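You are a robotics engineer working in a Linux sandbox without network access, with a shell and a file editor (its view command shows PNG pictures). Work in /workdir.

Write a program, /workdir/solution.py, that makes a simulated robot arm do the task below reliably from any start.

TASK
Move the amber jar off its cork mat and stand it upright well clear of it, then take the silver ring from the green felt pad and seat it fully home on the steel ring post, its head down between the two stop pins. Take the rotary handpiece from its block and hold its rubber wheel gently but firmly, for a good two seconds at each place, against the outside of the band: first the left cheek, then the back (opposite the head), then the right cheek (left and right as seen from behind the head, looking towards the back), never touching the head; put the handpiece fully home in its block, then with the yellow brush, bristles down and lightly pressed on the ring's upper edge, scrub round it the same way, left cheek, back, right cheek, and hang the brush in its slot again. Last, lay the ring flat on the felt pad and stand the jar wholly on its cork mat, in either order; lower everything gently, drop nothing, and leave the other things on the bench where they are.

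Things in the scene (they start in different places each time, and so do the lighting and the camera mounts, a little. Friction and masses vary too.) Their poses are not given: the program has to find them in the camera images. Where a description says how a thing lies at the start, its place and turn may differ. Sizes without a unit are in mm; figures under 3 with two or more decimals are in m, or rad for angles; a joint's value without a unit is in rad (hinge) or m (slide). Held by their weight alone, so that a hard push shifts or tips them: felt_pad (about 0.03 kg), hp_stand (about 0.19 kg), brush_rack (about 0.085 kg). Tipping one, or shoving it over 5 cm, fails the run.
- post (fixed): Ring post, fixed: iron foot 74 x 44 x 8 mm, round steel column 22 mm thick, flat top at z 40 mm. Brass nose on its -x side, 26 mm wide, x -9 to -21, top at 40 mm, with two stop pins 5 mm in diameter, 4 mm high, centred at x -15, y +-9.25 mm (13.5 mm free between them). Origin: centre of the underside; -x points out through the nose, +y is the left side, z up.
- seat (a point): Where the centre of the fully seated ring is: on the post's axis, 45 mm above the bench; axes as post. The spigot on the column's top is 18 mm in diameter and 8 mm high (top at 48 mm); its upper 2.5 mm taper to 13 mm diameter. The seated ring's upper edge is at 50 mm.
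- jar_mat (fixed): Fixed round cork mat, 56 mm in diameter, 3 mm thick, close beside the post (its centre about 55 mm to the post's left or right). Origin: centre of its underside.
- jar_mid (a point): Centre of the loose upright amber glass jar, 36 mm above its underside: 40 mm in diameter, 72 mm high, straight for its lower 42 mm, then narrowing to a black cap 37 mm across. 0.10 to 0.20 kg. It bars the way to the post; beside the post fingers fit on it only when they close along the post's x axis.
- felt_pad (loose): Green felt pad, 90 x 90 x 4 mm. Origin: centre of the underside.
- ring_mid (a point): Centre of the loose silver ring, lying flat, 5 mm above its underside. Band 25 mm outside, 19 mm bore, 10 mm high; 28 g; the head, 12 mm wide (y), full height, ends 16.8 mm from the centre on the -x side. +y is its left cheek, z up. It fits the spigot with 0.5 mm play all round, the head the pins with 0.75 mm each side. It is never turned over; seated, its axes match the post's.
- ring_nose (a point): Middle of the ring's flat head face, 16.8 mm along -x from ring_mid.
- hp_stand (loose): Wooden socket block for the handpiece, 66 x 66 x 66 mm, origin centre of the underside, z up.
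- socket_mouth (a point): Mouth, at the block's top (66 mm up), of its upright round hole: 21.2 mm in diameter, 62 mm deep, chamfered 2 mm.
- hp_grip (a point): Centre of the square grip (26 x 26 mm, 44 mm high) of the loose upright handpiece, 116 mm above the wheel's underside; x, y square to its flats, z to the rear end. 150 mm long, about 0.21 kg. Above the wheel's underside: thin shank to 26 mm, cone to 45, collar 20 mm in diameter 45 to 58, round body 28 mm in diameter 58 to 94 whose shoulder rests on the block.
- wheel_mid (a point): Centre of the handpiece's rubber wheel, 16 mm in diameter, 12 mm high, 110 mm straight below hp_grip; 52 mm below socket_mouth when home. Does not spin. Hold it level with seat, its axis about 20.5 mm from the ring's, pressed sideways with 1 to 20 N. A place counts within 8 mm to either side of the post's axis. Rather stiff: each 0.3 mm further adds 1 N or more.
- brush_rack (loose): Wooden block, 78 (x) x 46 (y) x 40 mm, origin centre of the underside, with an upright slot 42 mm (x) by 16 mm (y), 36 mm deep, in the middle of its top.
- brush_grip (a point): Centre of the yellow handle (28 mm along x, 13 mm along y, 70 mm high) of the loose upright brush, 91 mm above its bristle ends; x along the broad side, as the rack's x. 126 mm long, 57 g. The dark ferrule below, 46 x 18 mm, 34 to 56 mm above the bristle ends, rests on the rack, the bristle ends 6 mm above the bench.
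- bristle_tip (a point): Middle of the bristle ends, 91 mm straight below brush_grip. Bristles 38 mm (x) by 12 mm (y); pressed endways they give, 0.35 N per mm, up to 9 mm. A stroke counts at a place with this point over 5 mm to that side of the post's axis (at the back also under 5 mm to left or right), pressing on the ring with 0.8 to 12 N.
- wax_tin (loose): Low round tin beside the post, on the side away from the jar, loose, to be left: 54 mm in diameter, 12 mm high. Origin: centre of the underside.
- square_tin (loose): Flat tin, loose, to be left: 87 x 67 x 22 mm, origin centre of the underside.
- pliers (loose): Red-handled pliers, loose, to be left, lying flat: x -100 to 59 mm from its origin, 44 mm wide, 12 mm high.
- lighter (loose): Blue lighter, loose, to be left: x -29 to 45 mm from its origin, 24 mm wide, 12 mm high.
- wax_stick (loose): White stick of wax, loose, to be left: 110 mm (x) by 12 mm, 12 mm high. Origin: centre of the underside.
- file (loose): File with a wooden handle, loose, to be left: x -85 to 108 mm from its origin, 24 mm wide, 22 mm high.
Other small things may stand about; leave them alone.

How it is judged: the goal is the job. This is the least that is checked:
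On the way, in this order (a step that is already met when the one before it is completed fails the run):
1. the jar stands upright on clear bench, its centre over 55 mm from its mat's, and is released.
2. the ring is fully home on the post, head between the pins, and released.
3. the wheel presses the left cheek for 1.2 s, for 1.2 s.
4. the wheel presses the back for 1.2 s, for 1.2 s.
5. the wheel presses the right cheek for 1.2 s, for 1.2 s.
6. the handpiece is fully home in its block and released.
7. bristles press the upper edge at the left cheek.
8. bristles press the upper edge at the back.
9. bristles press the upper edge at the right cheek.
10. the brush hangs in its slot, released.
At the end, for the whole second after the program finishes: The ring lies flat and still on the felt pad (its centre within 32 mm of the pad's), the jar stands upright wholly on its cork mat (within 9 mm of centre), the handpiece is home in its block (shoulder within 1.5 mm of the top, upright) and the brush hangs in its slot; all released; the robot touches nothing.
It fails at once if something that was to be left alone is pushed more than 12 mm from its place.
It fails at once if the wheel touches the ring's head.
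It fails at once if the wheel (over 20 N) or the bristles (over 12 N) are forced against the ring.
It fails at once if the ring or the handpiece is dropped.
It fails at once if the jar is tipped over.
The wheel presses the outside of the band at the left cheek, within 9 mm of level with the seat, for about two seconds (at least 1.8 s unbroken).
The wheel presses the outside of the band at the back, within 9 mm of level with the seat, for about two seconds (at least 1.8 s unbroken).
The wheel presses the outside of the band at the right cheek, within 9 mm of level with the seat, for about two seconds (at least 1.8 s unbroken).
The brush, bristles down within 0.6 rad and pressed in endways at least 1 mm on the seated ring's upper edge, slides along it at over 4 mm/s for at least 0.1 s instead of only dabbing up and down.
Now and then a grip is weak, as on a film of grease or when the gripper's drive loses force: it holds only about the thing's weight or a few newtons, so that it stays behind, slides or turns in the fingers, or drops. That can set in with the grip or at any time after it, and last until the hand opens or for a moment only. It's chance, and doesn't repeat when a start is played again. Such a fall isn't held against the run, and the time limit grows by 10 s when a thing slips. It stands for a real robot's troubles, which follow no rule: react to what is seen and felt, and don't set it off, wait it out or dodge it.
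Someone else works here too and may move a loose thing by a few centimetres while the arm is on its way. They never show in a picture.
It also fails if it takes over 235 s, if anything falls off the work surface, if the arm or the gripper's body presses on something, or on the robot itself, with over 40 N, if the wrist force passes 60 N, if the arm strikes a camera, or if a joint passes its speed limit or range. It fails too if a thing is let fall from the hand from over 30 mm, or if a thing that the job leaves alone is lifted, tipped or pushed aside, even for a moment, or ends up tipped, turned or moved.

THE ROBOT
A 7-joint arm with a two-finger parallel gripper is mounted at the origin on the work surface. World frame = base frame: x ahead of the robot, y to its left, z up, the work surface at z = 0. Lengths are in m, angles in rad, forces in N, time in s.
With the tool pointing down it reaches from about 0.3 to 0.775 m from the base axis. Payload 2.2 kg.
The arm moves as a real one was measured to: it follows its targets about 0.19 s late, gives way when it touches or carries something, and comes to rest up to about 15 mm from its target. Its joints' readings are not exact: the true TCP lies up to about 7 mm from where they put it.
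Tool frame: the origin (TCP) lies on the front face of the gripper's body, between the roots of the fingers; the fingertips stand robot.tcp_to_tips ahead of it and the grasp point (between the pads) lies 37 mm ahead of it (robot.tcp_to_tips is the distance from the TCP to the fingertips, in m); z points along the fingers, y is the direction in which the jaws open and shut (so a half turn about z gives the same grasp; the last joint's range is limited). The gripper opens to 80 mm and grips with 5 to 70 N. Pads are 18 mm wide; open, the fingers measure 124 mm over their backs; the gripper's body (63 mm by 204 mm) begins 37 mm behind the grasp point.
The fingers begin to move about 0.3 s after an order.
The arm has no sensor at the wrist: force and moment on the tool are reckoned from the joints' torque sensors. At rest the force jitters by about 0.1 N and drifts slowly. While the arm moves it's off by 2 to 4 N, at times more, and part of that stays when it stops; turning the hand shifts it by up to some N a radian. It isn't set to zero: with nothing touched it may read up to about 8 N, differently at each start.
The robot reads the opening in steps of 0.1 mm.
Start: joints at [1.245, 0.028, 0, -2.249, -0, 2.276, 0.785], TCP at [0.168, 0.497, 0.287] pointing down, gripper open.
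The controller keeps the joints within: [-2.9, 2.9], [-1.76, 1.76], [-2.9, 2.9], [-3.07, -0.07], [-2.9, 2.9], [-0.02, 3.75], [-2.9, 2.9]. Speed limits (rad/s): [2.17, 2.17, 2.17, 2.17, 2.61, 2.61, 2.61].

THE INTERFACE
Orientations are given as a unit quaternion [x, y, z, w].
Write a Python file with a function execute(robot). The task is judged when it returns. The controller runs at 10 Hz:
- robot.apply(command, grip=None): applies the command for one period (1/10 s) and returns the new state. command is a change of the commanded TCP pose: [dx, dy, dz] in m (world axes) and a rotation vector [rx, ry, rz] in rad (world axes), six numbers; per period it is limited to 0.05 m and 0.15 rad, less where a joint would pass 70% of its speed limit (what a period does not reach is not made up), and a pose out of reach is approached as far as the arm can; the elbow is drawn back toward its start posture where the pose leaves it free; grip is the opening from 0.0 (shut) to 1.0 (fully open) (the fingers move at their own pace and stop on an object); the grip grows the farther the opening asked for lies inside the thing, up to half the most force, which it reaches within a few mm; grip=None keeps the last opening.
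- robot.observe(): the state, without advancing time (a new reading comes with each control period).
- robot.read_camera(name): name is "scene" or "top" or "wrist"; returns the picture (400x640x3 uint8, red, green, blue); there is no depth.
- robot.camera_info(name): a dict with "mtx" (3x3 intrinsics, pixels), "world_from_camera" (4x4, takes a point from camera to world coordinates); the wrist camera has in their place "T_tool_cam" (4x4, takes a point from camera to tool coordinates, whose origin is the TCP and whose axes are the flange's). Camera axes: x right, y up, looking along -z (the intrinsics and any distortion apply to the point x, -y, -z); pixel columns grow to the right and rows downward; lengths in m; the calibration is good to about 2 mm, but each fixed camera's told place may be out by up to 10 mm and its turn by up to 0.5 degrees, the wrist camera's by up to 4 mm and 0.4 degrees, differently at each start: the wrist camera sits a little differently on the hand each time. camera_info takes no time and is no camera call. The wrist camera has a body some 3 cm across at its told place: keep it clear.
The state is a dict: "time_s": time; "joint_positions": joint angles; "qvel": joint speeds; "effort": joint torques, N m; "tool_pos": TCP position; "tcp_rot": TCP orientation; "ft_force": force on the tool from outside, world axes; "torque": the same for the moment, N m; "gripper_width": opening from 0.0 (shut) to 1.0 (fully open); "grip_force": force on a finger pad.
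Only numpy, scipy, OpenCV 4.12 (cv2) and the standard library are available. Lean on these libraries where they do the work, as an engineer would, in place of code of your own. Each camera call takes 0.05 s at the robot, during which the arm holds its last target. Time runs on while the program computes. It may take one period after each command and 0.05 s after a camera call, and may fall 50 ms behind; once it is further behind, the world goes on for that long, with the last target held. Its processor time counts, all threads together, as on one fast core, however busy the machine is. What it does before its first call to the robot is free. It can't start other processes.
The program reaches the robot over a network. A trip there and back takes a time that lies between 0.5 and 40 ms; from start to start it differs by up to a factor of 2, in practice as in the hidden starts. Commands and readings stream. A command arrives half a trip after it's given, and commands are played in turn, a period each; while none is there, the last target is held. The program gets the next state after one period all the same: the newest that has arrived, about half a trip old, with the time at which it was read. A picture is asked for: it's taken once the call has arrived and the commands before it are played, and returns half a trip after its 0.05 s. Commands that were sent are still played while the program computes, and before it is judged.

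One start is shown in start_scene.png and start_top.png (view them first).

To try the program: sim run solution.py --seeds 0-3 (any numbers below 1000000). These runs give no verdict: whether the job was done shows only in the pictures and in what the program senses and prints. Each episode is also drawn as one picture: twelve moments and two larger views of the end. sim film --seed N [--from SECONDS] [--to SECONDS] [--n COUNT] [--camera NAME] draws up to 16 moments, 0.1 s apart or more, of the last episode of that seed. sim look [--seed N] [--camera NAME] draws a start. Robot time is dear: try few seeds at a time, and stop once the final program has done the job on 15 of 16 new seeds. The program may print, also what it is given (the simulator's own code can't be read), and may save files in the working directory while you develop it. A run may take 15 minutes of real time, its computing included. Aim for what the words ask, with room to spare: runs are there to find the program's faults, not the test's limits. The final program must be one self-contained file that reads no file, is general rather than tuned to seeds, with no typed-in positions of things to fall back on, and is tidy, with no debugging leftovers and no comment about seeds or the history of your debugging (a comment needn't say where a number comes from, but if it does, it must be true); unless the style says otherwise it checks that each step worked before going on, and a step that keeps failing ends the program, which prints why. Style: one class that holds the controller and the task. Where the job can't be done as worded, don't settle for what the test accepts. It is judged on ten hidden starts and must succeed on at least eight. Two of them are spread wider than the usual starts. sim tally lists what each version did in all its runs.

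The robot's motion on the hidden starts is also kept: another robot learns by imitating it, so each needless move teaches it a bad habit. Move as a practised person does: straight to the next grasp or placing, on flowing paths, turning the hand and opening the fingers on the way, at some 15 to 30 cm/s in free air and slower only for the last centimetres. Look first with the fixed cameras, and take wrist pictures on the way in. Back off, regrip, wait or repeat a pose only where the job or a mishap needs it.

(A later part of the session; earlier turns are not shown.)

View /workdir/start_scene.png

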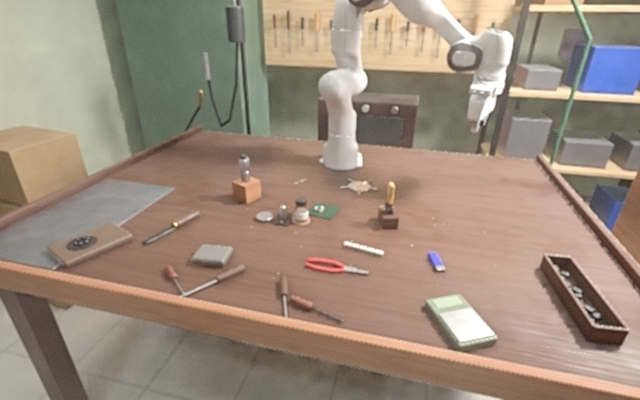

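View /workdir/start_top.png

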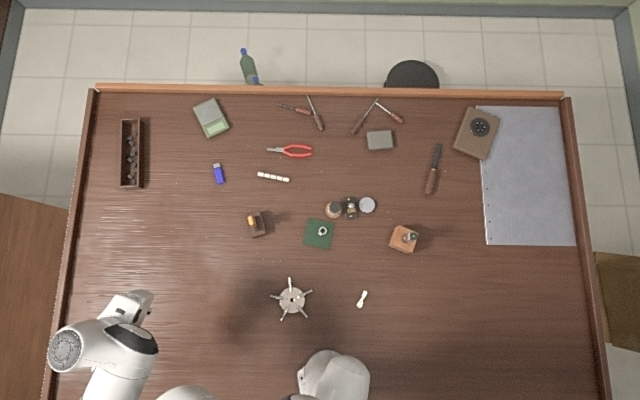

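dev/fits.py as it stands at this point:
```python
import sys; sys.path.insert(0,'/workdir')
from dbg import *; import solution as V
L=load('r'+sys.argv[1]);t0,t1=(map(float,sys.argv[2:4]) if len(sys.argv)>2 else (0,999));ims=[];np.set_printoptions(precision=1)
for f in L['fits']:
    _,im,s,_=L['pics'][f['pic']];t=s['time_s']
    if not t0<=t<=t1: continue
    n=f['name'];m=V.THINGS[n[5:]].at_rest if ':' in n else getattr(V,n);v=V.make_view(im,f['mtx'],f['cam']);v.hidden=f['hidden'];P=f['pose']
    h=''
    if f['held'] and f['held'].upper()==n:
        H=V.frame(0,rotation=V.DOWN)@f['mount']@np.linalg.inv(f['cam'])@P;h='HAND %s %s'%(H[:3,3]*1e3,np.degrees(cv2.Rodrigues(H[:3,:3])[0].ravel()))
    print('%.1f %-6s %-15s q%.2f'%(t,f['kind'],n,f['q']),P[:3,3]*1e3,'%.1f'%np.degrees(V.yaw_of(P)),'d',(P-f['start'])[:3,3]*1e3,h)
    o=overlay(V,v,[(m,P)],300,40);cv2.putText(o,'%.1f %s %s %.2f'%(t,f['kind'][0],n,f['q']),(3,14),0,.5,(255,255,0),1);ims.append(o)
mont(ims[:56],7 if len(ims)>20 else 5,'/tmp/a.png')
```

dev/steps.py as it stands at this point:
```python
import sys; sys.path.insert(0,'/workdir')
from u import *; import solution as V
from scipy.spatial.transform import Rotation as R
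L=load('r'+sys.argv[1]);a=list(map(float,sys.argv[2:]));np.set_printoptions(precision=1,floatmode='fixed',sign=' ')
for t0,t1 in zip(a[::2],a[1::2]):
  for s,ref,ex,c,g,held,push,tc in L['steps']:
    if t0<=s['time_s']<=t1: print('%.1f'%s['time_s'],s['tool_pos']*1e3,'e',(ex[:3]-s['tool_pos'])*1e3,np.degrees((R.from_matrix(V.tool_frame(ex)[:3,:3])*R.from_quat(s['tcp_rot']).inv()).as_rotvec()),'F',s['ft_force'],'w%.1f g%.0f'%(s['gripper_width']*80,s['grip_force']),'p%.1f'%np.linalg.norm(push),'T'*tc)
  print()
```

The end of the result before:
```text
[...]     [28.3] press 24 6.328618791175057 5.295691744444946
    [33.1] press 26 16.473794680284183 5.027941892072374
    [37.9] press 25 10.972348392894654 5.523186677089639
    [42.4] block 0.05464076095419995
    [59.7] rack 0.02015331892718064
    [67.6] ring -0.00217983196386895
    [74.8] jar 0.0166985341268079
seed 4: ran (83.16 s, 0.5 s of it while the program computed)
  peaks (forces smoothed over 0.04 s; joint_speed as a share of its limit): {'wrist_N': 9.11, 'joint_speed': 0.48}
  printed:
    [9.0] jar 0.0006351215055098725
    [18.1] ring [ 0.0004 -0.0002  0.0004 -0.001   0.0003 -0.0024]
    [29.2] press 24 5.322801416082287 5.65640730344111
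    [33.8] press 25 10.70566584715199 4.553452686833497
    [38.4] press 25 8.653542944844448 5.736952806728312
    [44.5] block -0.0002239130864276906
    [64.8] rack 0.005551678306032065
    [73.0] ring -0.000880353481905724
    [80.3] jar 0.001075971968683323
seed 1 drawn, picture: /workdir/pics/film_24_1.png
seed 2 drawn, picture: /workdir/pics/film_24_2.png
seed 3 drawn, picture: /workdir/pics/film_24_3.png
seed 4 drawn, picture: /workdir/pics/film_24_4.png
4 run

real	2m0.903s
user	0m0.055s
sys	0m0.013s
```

```bash
cd /workdir/dev; python3 fits.py 1 19 62; python3 steps.py 1 30.8 33 42.3 45 51.5 53.5 59 61.5
```

View /tmp/a.png

```text
20.7 fit    rest:handpiece  q0.15 [ 525.5 -242.7    6.7] 3.9 d [-2.5  1.3 -1.3] 
20.7 search rest:handpiece  q0.46 [ 538.  -266.8    9.9] -21.1 d [ 10.  -22.8   1.9] 
21.4 fit    rest:handpiece  q0.52 [ 537.1 -266.    12.5] -14.3 d [-0.9  0.8  2.6] 
25.7 fit    HANDPIECE       q0.63 [583.    7.5  82.1] 16.3 d [-0.5  0.5  2.4] HAND [  -0.7    0.7 -153.6] [ 0.3  0.2 -0. ]
25.7 fit    POST_WITH_RING  q0.73 [604.7   8.2   1.5] 20.0 d [ 1.9 -2.9 -1.1] 
25.7 search POST_WITH_RING  q0.73 [604.7   8.2   1.5] 20.0 d [ 1.9 -2.9 -1.1] 
26.6 fit    HANDPIECE       q0.60 [594.2  34.   44.4] 19.8 d [-0.2  0.6  1.2] HAND [  -0.7    1.3 -152.4] [ 0.4  0.6 -0. ]
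26.6 fit    POST_WITH_RING  q0.76 [605.2   8.9   1.9] 19.0 d [0.5 0.7 0.4] 
28.7 fit    HANDPIECE       q0.63 [598.7  27.8  42.3] 19.0 d [1.  2.1 1.1] HAND [   1.     2.9 -151.3] [ 1.   0.2 -0.1]
28.7 fit    POST_WITH_RING  q0.71 [605.2   8.9   3.3] 19.6 d [ 0.  -0.   1.4] 
31.1 fit    HANDPIECE       q0.59 [630.3  16.9  41.8] 19.7 d [-0.7 -2.4 -1.1] HAND [  -0.5    0.9 -152.4] [ 0.3  0.5 -0.1]
31.1 fit    POST_WITH_RING  q0.83 [603.8   6.3  -2. ] 19.7 d [-1.4 -2.6 -5.2] 
34.3 fit    HANDPIECE       q0.51 [606.7   7.5  30.5] 19.5 d [ 2.4  0.9 -0.3] HAND [   2.     0.9 -152.5] [ 0.2 -0.3 -0.1]
34.3 fit    POST_WITH_RING  q0.69 [602.5   7.   -6.9] 19.7 d [-1.2  0.7 -5. ] 
36.8 fit    HANDPIECE       q0.45 [613.6 -19.5  32.5] 19.8 d [ 0.4 -0.7 -0.8] HAND [   2.2    0.2 -153.3] [-0.1 -0.6 -0.1]
36.8 fit    POST_WITH_RING  q0.67 [601.4   8.8   0.2] 17.2 d [-1.1  1.8  7.1] 
39.5 fit    HANDPIECE       q0.48 [608.2  -1.2  38.6] 17.7 d [ 1.1 -0.7  0. ] HAND [   3.    -0.9 -153.3] [-0.7 -1.  -0.1]
39.5 fit    POST_WITH_RING  q0.54 [603.4   8.6   0.1] 19.3 d [ 2.  -0.2 -0.1] 
42.4 fit    HANDPIECE       q0.47 [ 540.7 -237.3  103.9] -10.4 d [-1.   0.9  0.2] HAND [   1.9   -0.2 -153.1] [-0.4 -0.4 -0.1]
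42.4 fit    BLOCK           q0.76 [ 538.2 -266.7    7.5] -13.8 d [ 1.1 -0.6  3. ] 
43.0 fit    HANDPIECE       q0.42 [ 536.2 -266.7   84.1] -13.8 d [-0.1 -0.2 -0.5] HAND [   1.9   -0.4 -153.6] [-0.5 -0.5 -0.1]
43.0 fit    BLOCK           q0.85 [ 537.1 -266.5    6.9] -14.0 d [-1.2  0.2 -0.7] 
48.3 fit    rest:brush      q0.19 [492.8 285.6   6.4] -1.7 d [0.8 1.6 0.4] 
48.3 search rest:brush      q0.55 [502.5 267.6   5.3] 6.9 d [ 10.5 -16.4  -0.7] 
49.0 fit    rest:brush      q0.48 [501.  268.3   5.3] 9.3 d [-1.5  0.8  0. ] 
49.0 search rest:brush      q0.56 [499.8 268.1   3.7] 8.5 d [-2.7  0.5 -1.6] 
53.2 fit    BRUSH           q0.58 [584.1  43.1  83.4] 18.0 d [-1.3 -0.4 -1.9] HAND [  -1.3    0.  -136.2] [-0.1  1.   0.1]
53.2 fit    POST_WITH_RING  q0.69 [606.2   8.2   3.3] 18.4 d [ 2.9 -0.4  3.2] 
53.2 search POST_WITH_RING  q0.69 [606.2   8.2   3.4] 18.3 d [ 2.8 -0.3  3.3] 
54.3 fit    BRUSH           q0.57 [600.2  15.4  48.6] 18.6 d [ 0.8 -0.8 -0.5] HAND [  -0.8   -1.  -136.7] [-0.6  0.6  0.1]
57.4 fit    BRUSH           q0.57 [606.8  -3.1  48.5] 18.4 d [-0.4 -0.3  0.9] HAND [  -1.3   -1.1 -135.8] [-0.5  0.3  0.1]
59.3 fit    BRUSH           q0.59 [507.1 241.7  74.5] 9.8 d [0.4 0.2 0.6] HAND [  -0.9   -1.  -135.2] [-0.4 -0.1  0.1]
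59.3 fit    RACK            q0.72 [503.7 267.4   3.8] 7.9 d [ 3.9 -0.6  6.2] 
59.8 fit    BRUSH           q0.59 [502.6 266.7  55. ] 8.1 d [0.3 0.2 0.2] HAND [  -0.6   -0.9 -134.9] [-0.2 -0.3  0.2]
59.8 fit    RACK            q0.69 [504.4 268.3   4.5] 8.5 d [0.7 0.8 0.7] 
30.9 [ 629.3   17.5  194.0] e [-1.2  1.5  0.5] [ 0.2  0.2 -0.0] F [-3.2 -3.1 -3.2] w28.9 g33 p0.0 
31.0 [ 630.3   17.3  194.1] e [-0.8 -0.5  0.4] [ 0.2  0.1 -0.1] F [-3.1 -3.2 -3.4] w28.9 g33 p0.0 
31.1 [ 630.7   16.8  194.2] e [-0.5 -1.1  0.4] [ 0.2  0.1 -0.1] F [-3.3 -2.9 -3.9] w28.9 g33 p0.0 
31.2 [ 631.0   15.0  194.4] e [-0.4  0.1  0.2] [ 0.1  0.1 -0.1] F [-3.4 -3.0 -3.5] w28.9 g33 p0.0 
31.4 [ 631.0   14.5  194.4] e [-0.4  0.5  0.2] [ 0.1  0.1 -0.0] F [-3.6 -3.5 -3.4] w28.9 g33 p0.0 
31.4 [ 630.8   14.4  194.1] e [-0.3  0.4  0.3] [ 0.1  0.1 -0.1] F [-3.6 -3.6 -3.2] w28.9 g33 p0.0 T
31.6 [ 629.7   14.4  192.9] e [ 0.0  0.2  1.1] [ 0.1 -0.1 -0.1] F [-3.5 -4.1 -3.1] w28.9 g33 p1.7 T
31.6 [ 627.7   13.9  191.0] e [ 0.8  0.3  2.2] [ 0.1 -0.3 -0.1] F [-3.6 -3.2 -2.8] w28.9 g33 p3.5 T
31.8 [ 624.5   12.3  189.0] e [ 2.5  1.3  3.3] [ 0.2 -0.7 -0.1] F [-2.9 -3.5 -3.3] w28.9 g33 p5.2 T
31.9 [ 622.3   10.6  188.6] e [ 3.4  2.6  2.8] [ 0.2 -0.8 -0.0] F [-2.3 -2.8 -3.4] w28.9 g33 p6.7 T
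31.9 [ 620.6    9.7  188.7] e [ 4.1  3.2  2.2] [ 0.3 -0.9  0.0] F [-1.3 -2.5 -3.8] w27.9 g33 p8.0 T
32.0 [ 618.9    9.4  188.7] e [ 5.3  3.3  1.9] [ 0.3 -1.1  0.0] F [-1.4 -2.5 -2.0] w26.8 g34 p8.9 T
32.1 [ 617.7    9.3  188.5] e [ 6.3  3.3  2.0] [ 0.3 -1.1  0.0] F [-1.6 -3.0 -2.3] w26.4 g34 p9.9 T
32.2 [ 617.6    9.1  188.3] e [ 6.3  3.4  2.1] [ 0.3 -1.2  0.1] F [-1.6 -2.9 -2.3] w26.4 g34 p11.0 T
32.4 [ 617.4    9.1  188.2] e [ 6.4  3.5  2.2] [ 0.3 -1.2  0.1] F [-1.7 -2.5 -1.8] w26.3 g34 p12.1 T
32.5 [ 616.7    8.9  187.4] e [ 7.2  3.7  3.0] [ 0.3 -1.3  0.1] F [-1.5 -2.6 -1.3] w26.1 g34 p13.2 T
32.5 [ 615.5    8.7  186.1] e [ 8.3  3.9  4.3] [ 0.3 -1.5  0.1] F [-2.4 -2.3 -1.4] w25.9 g34 p14.2 T
32.6 [ 614.8    8.5  185.3] e [ 9.0  4.0  5.1] [ 0.3 -1.6  0.1] F [-1.2 -2.7 -0.9] w25.7 g35 p15.5 T
32.8 [ 614.2    8.3  185.0] e [ 9.6  4.3  5.4] [ 0.3 -1.8  0.1] F [-1.4 -2.9 -0.1] w25.7 g35 p16.4 T
32.9 [ 613.4    8.0  184.5] e [ 10.4   4.5   5.9] [ 0.4 -2.0  0.1] F [-0.8 -2.4 -0.3] w25.7 g35 p17.4 T
33.0 [ 612.5    7.6  183.9] e [ 11.3   5.0   6.5] [ 0.4 -2.2  0.2] F [-0.6 -2.2 -0.3] w25.6 g35 p18.0 T

42.4 [ 540.3 -234.4  257.0] e [ 9.3 19.7 -1.2] [ 0.0  0.0  2.5] F [-5.3 -2.5 -2.8] w25.6 g35 p0.0 
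42.5 [ 534.7 -252.6  257.0] e [ 6.1  9.1 -1.2] [ 0.1  0.1  1.4] F [-6.0 -2.0 -4.2] w25.6 g35 p0.0 
42.6 [ 535.3 -256.8  255.2] e [ 2.6  3.5  0.7] [ 0.1  0.1  0.8] F [-6.7 -1.8 -2.7] w25.6 g35 p0.0 
42.7 [ 536.6 -258.7  250.2] e [-0.4 -0.8  4.2] [ 0.1  0.0  0.2] F [-6.5 -2.4 -3.5] w25.6 g35 p0.0 
42.8 [ 536.7 -261.2  243.5] e [-1.0 -1.5  7.0] [ 0.1 -0.1 -0.1] F [-6.9 -3.0 -4.0] w25.6 g35 p0.0 
42.9 [ 535.7 -264.9  238.6] e [ 0.1  0.4  6.5] [ 0.1 -0.3 -0.1] F [-6.5 -2.5 -4.1] w25.6 g35 p0.0 
43.1 [ 535.1 -268.1  238.0] e [ 1.1  2.4  1.0] [ 0.0 -0.2  0.1] F [-6.9 -2.2 -3.2] w25.6 g35 p0.0 
43.2 [ 535.9 -267.5  238.0] e [ 0.5  1.6 -0.4] [ 0.0 -0.1  0.0] F [-6.8 -2.0 -3.3] w25.6 g35 p0.0 
43.3 [ 537.0 -265.9  236.2] e [-0.7 -0.1  0.2] [ 0.0  0.1 -0.2] F [-6.7 -2.0 -3.0] w25.6 g35 p0.0 
43.4 [ 536.9 -264.5  233.0] e [-0.9 -1.3  1.6] [ 0.0  0.0 -0.3] F [-6.1 -2.5 -3.5] w25.6 g35 p0.0 
43.5 [ 536.3 -264.5  231.1] e [-0.6 -1.3  1.9] [-0.1 -0.1 -0.2] F [-4.8 -2.4 -3.4] w25.6 g35 p0.0 
43.6 [ 535.7 -265.4  230.8] e [-0.2 -0.3  1.3] [-0.1 -0.1 -0.1] F [-4.9 -2.2 -3.8] w25.6 g35 p0.0 
43.7 [ 535.4 -266.3  230.8] e [-0.0  0.6  0.9] [-0.1  0.0  0.0] F [-4.8 -2.7 -4.2] w25.6 g35 p0.0 
43.8 [ 535.4 -266.4  230.4] e [-0.0  0.7  1.2] [-0.1  0.1  0.1] F [-4.6 -2.8 -3.6] w25.6 g35 p0.0 
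43.9 [ 535.3 -265.7  227.4] e [ 0.1 -0.0  3.0] [-0.1  0.2  0.0] F [-4.9 -3.5 -2.3] w25.6 g35 p0.0 
44.0 [ 535.9 -265.5  225.3] e [-0.6 -0.2  1.5] [-0.0  0.4  0.0] F [-9.8 -2.2  9.7] w25.6 g35 p0.0 
44.1 [ 535.8 -265.7  225.2] e [-0.5  0.0 -4.6] [-0.1  0.5  0.1] F [-9.8 -1.6 12.8] w25.6 g35 p0.0 
44.2 [ 536.0 -265.9  224.9] e [ -0.6   0.2 -12.6] [-0.1  0.6  0.1] F [-11.5  -0.3  20.2] w25.6 g35 p0.0 
44.3 [ 536.7 -266.0  224.7] e [ -1.3   0.3 -21.7] [ 0.0  1.0  0.1] F [-11.7   0.2  23.9] w25.6 g35 p0.0 
44.4 [ 537.9 -266.1  224.5] e [ -2.6   0.3 -30.8] [ 0.2  1.5  0.1] F [-12.8   0.8  28.6] w25.6 g35 p0.0 
44.5 [ 539.2 -266.2  224.4] e [ -3.8   0.5 -38.4] [ 0.4  1.9  0.0] F [-11.7   0.6  29.8] w25.6 g35 p0.0 T
44.6 [ 540.4 -266.5  224.2] e [ -5.0   0.7 -43.4] [ 0.5  2.3  0.0] F [-11.2   0.6  33.2] w25.6 g35 p0.0 T
44.7 [ 541.7 -266.6  224.1] e [-1.3  0.2  0.0] [ 0.6  2.6  0.0] F [-10.4  -0.0  33.3] w25.6 g35 p0.0 T
44.8 [ 541.5 -266.3  225.1] e [-1.1 -0.2 -0.9] [ 0.5  2.1 -0.0] F [-5.1 -3.1  5.9] w25.6 g35 p0.0 T
44.9 [ 541.9 -266.3  225.7] e [-1.5 -0.2 -1.5] [ 0.2  1.0 -0.0] F [-4.2 -4.3 -1.2] w25.6 g35 p0.0 T
45.0 [ 541.3 -265.8  225.3] e [-0.9 -0.6 -1.1] [-0.1 -0.0 -0.0] F [-4.7 -3.7 -1.3] w30.4 g0 p0.0 T

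51.6 [ 500.8  266.5  150.3] e [-0.9  0.6 -6.8] [ 0.2  0.0 -0.0] F [-4.5 -3.6 -2.4] w12.8 g35 p0.0 
51.7 [ 500.8  266.7  161.3] e [ -1.0   0.4 -10.2] [ 0.2  0.1 -0.0] F [-4.5 -3.6 -3.1] w12.8 g35 p0.0 
51.8 [ 500.6  267.2  173.8] e [ -0.7  -0.0 -12.4] [ 0.1  0.1 -0.0] F [-3.7 -3.4 -2.1] w12.8 g35 p0.0 
51.9 [ 500.0  267.5  186.5] e [ -0.2  -0.3 -13.0] [ 0.1  0.1 -0.1] F [-4.4 -2.5 -2.2] w12.8 g35 p0.0 
52.0 [ 500.4  265.4  198.2] e [ -0.5   1.8 -12.1] [ 0.1  0.2 -0.1] F [-5.0 -2.4 -2.4] w12.8 g35 p0.0 
52.1 [ 503.5  257.6  207.9] e [ -3.0   7.9 -10.0] [ 0.2  0.2 -0.3] F [-5.0 -2.9 -1.2] w12.8 g35 p0.0 
52.2 [ 509.2  244.9  214.5] e [-6.5 14.8 -6.8] [ 0.3  0.3 -0.5] F [-4.8 -2.7 -1.0] w12.8 g35 p0.0 
52.3 [ 516.2  229.1  217.4] e [-9.3 19.8 -3.4] [ 0.2  0.5 -0.6] F [-4.8 -3.4 -1.0] w12.8 g35 p0.0 
52.4 [ 523.7  210.4  218.2] e [-10.7  23.0  -1.1] [ 0.1  0.5 -0.7] F [-4.8 -2.1 -1.4] w12.8 g35 p0.0 
52.5 [ 532.0  188.4  218.8] e [-11.5  25.4  -0.4] [ 0.0  0.5 -0.8] F [-4.4 -2.3 -1.4] w12.8 g35 p0.0 
52.6 [ 540.2  163.1  218.9] e [-11.0  28.0   0.0] [ 0.1  0.5 -0.9] F [-3.5 -3.4 -0.6] w12.8 g35 p0.0 
52.7 [ 547.5  135.8  219.2] e [-8.6 30.5  0.0] [ 0.3  0.3 -0.9] F [-5.3 -2.7 -1.8] w12.8 g35 p0.0 
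52.8 [ 555.6  109.8  221.1] e [-6.8 30.7 -1.9] [ 0.3  0.2 -0.8] F [-4.2 -3.3 -1.9] w12.8 g35 p0.0 
52.9 [ 565.9   86.7  222.5] e [-7.0 28.0 -3.2] [ 0.3  0.2 -0.8] F [-4.9 -2.9 -1.0] w12.8 g35 p0.0 
53.0 [ 575.6   66.1  222.0] e [-7.3 24.0 -2.7] [ 0.2  0.3 -0.7] F [-3.7 -3.2 -1.7] w12.8 g35 p0.0 
53.1 [ 583.3   47.9  220.1] e [-6.3 19.7 -0.8] [ 0.2  0.2 -0.6] F [-3.6 -3.3 -1.4] w12.8 g35 p0.0 
53.3 [ 591.4   26.1  217.4] e [-2.6 11.1  1.9] [ 0.2  0.0 -0.3] F [-3.3 -4.4 -1.3] w12.8 g35 p0.0 
53.4 [ 593.4   22.2  217.1] e [-1.1  5.8  2.3] [ 0.2  0.1 -0.1] F [-4.4 -3.7 -0.8] w12.8 g35 p0.0 
53.5 [ 594.4   22.0  216.5] e [ 0.2  0.2  2.3] [ 0.1  0.1 -0.0] F [-4.6 -3.1 -0.8] w12.8 g35 p0.0 

59.0 [ 527.4  201.9  211.4] e [ 10.5 -27.3   2.0] [ 0.0 -0.0  0.5] F [-4.7 -3.1 -2.4] w12.8 g12 p0.0 
59.1 [ 517.6  222.2  209.6] e [ 10.8 -23.3   1.1] [ 0.1 -0.0  0.4] F [-4.4 -4.6 -2.7] w12.8 g12 p0.0 
59.2 [ 509.8  239.4  209.5] e [ 10.1 -18.6  -1.5] [ 0.1 -0.0  0.3] F [-4.7 -3.9 -2.0] w12.8 g12 p0.0 
59.4 [ 501.5  258.3  208.4] e [ 6.9 -8.1 -2.3] [ 0.0  0.1  0.1] F [-4.3 -2.9 -0.9] w12.8 g12 p0.0 
59.5 [ 501.2  261.9  205.6] e [ 3.7 -2.9  0.1] [ 0.0  0.1  0.0] F [-3.3 -3.2 -0.8] w12.8 g12 p0.0 
59.6 [ 502.9  263.0  200.5] e [ 0.1  1.6  3.9] [-0.0  0.0  0.1] F [-3.0 -3.7 -0.9] w12.8 g12 p0.0 
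59.7 [ 504.0  264.5  194.6] e [-1.4  2.7  6.4] [-0.0 -0.1  0.1] F [-3.3 -3.6 -1.7] w12.8 g12 p0.0 
59.8 [ 503.8  267.3  190.7] e [-0.6  0.9  5.6] [ 0.0 -0.2  0.1] F [-4.7 -3.5 -2.0] w12.8 g12 p0.0 
59.9 [ 502.7  271.1  190.4] e [ 1.3 -2.6  0.7] [-0.0 -0.2 -0.1] F [-3.8 -4.0 -2.5] w12.8 g12 p0.0 
60.0 [ 503.1  271.0  190.4] e [ 1.2 -2.4 -0.5] [-0.0 -0.1 -0.2] F [-4.7 -4.1 -2.6] w12.8 g12 p0.0 
60.1 [ 504.4  269.5  188.8] e [-0.1 -0.8  0.0] [-0.0 -0.0  0.0] F [-5.2 -3.6 -2.2] w12.8 g12 p0.0 
60.2 [ 505.3  268.3  185.9] e [-0.8  0.6  1.3] [-0.0 -0.0  0.1] F [-5.8 -3.9 -1.8] w12.8 g12 p0.0 
60.3 [ 505.3  267.9  184.0] e [-0.6  1.1  1.8] [ 0.0 -0.1  0.1] F [-4.8 -4.5 -1.8] w12.8 g12 p0.0 
60.4 [ 505.0  268.4  183.6] e [-0.2  0.7  1.5] [ 0.0 -0.1 -0.0] F [-5.3 -4.5 -1.7] w12.8 g12 p0.0 
60.5 [ 504.6  269.1  183.6] e [ 0.2  0.1  1.2] [ 0.0 -0.1 -0.1] F [-5.4 -4.5 -1.9] w12.8 g12 p0.0 
60.6 [ 504.4  269.5  183.5] e [ 0.4 -0.2  1.1] [ 0.1 -0.1 -0.1] F [-5.1 -4.6 -2.1] w12.8 g12 p0.0 
60.7 [ 504.8  269.4  183.1] e [ 0.0 -0.2  1.4] [ 0.1  0.0 -0.1] F [-5.5 -4.7 -1.0] w12.8 g12 p0.0 
60.8 [ 505.6  269.3  179.6] e [-0.7 -0.1  3.4] [ 0.0  0.2 -0.0] F [-5.4 -3.6 -1.6] w12.8 g12 p0.0 
60.9 [ 505.9  269.1  172.4] e [-1.0  0.1  6.1] [ 0.0  0.2  0.0] F [-4.7 -3.2 -0.9] w12.8 g12 p0.0 
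61.0 [ 505.6  269.2  164.5] e [-0.8  0.0  7.0] [ 0.0  0.1  0.0] F [-5.1 -3.3  0.6] w12.8 g12 p0.0 
61.1 [ 505.6  269.4  160.0] e [-0.7 -0.1  4.0] [ 0.0  0.1 -0.0] F [-5.9 -4.4  1.9] w12.8 g12 p0.0 T
61.2 [ 506.0  269.4  159.6] e [-1.2 -0.2 -1.1] [-0.0  0.2  0.0] F [-6.1 -4.1  2.7] w12.8 g12 p0.0 T
61.3 [ 506.6  269.5  159.4] e [-1.8 -0.2 -4.7] [-0.1  0.4  0.0] F [-6.4 -4.8  5.0] w12.8 g12 p0.0 T
61.4 [ 507.3  269.4  159.4] e [-0.7  0.0  0.1] [-0.2  0.6  0.0] F [-6.3 -5.2  6.9] w12.8 g12 p0.0 T
```

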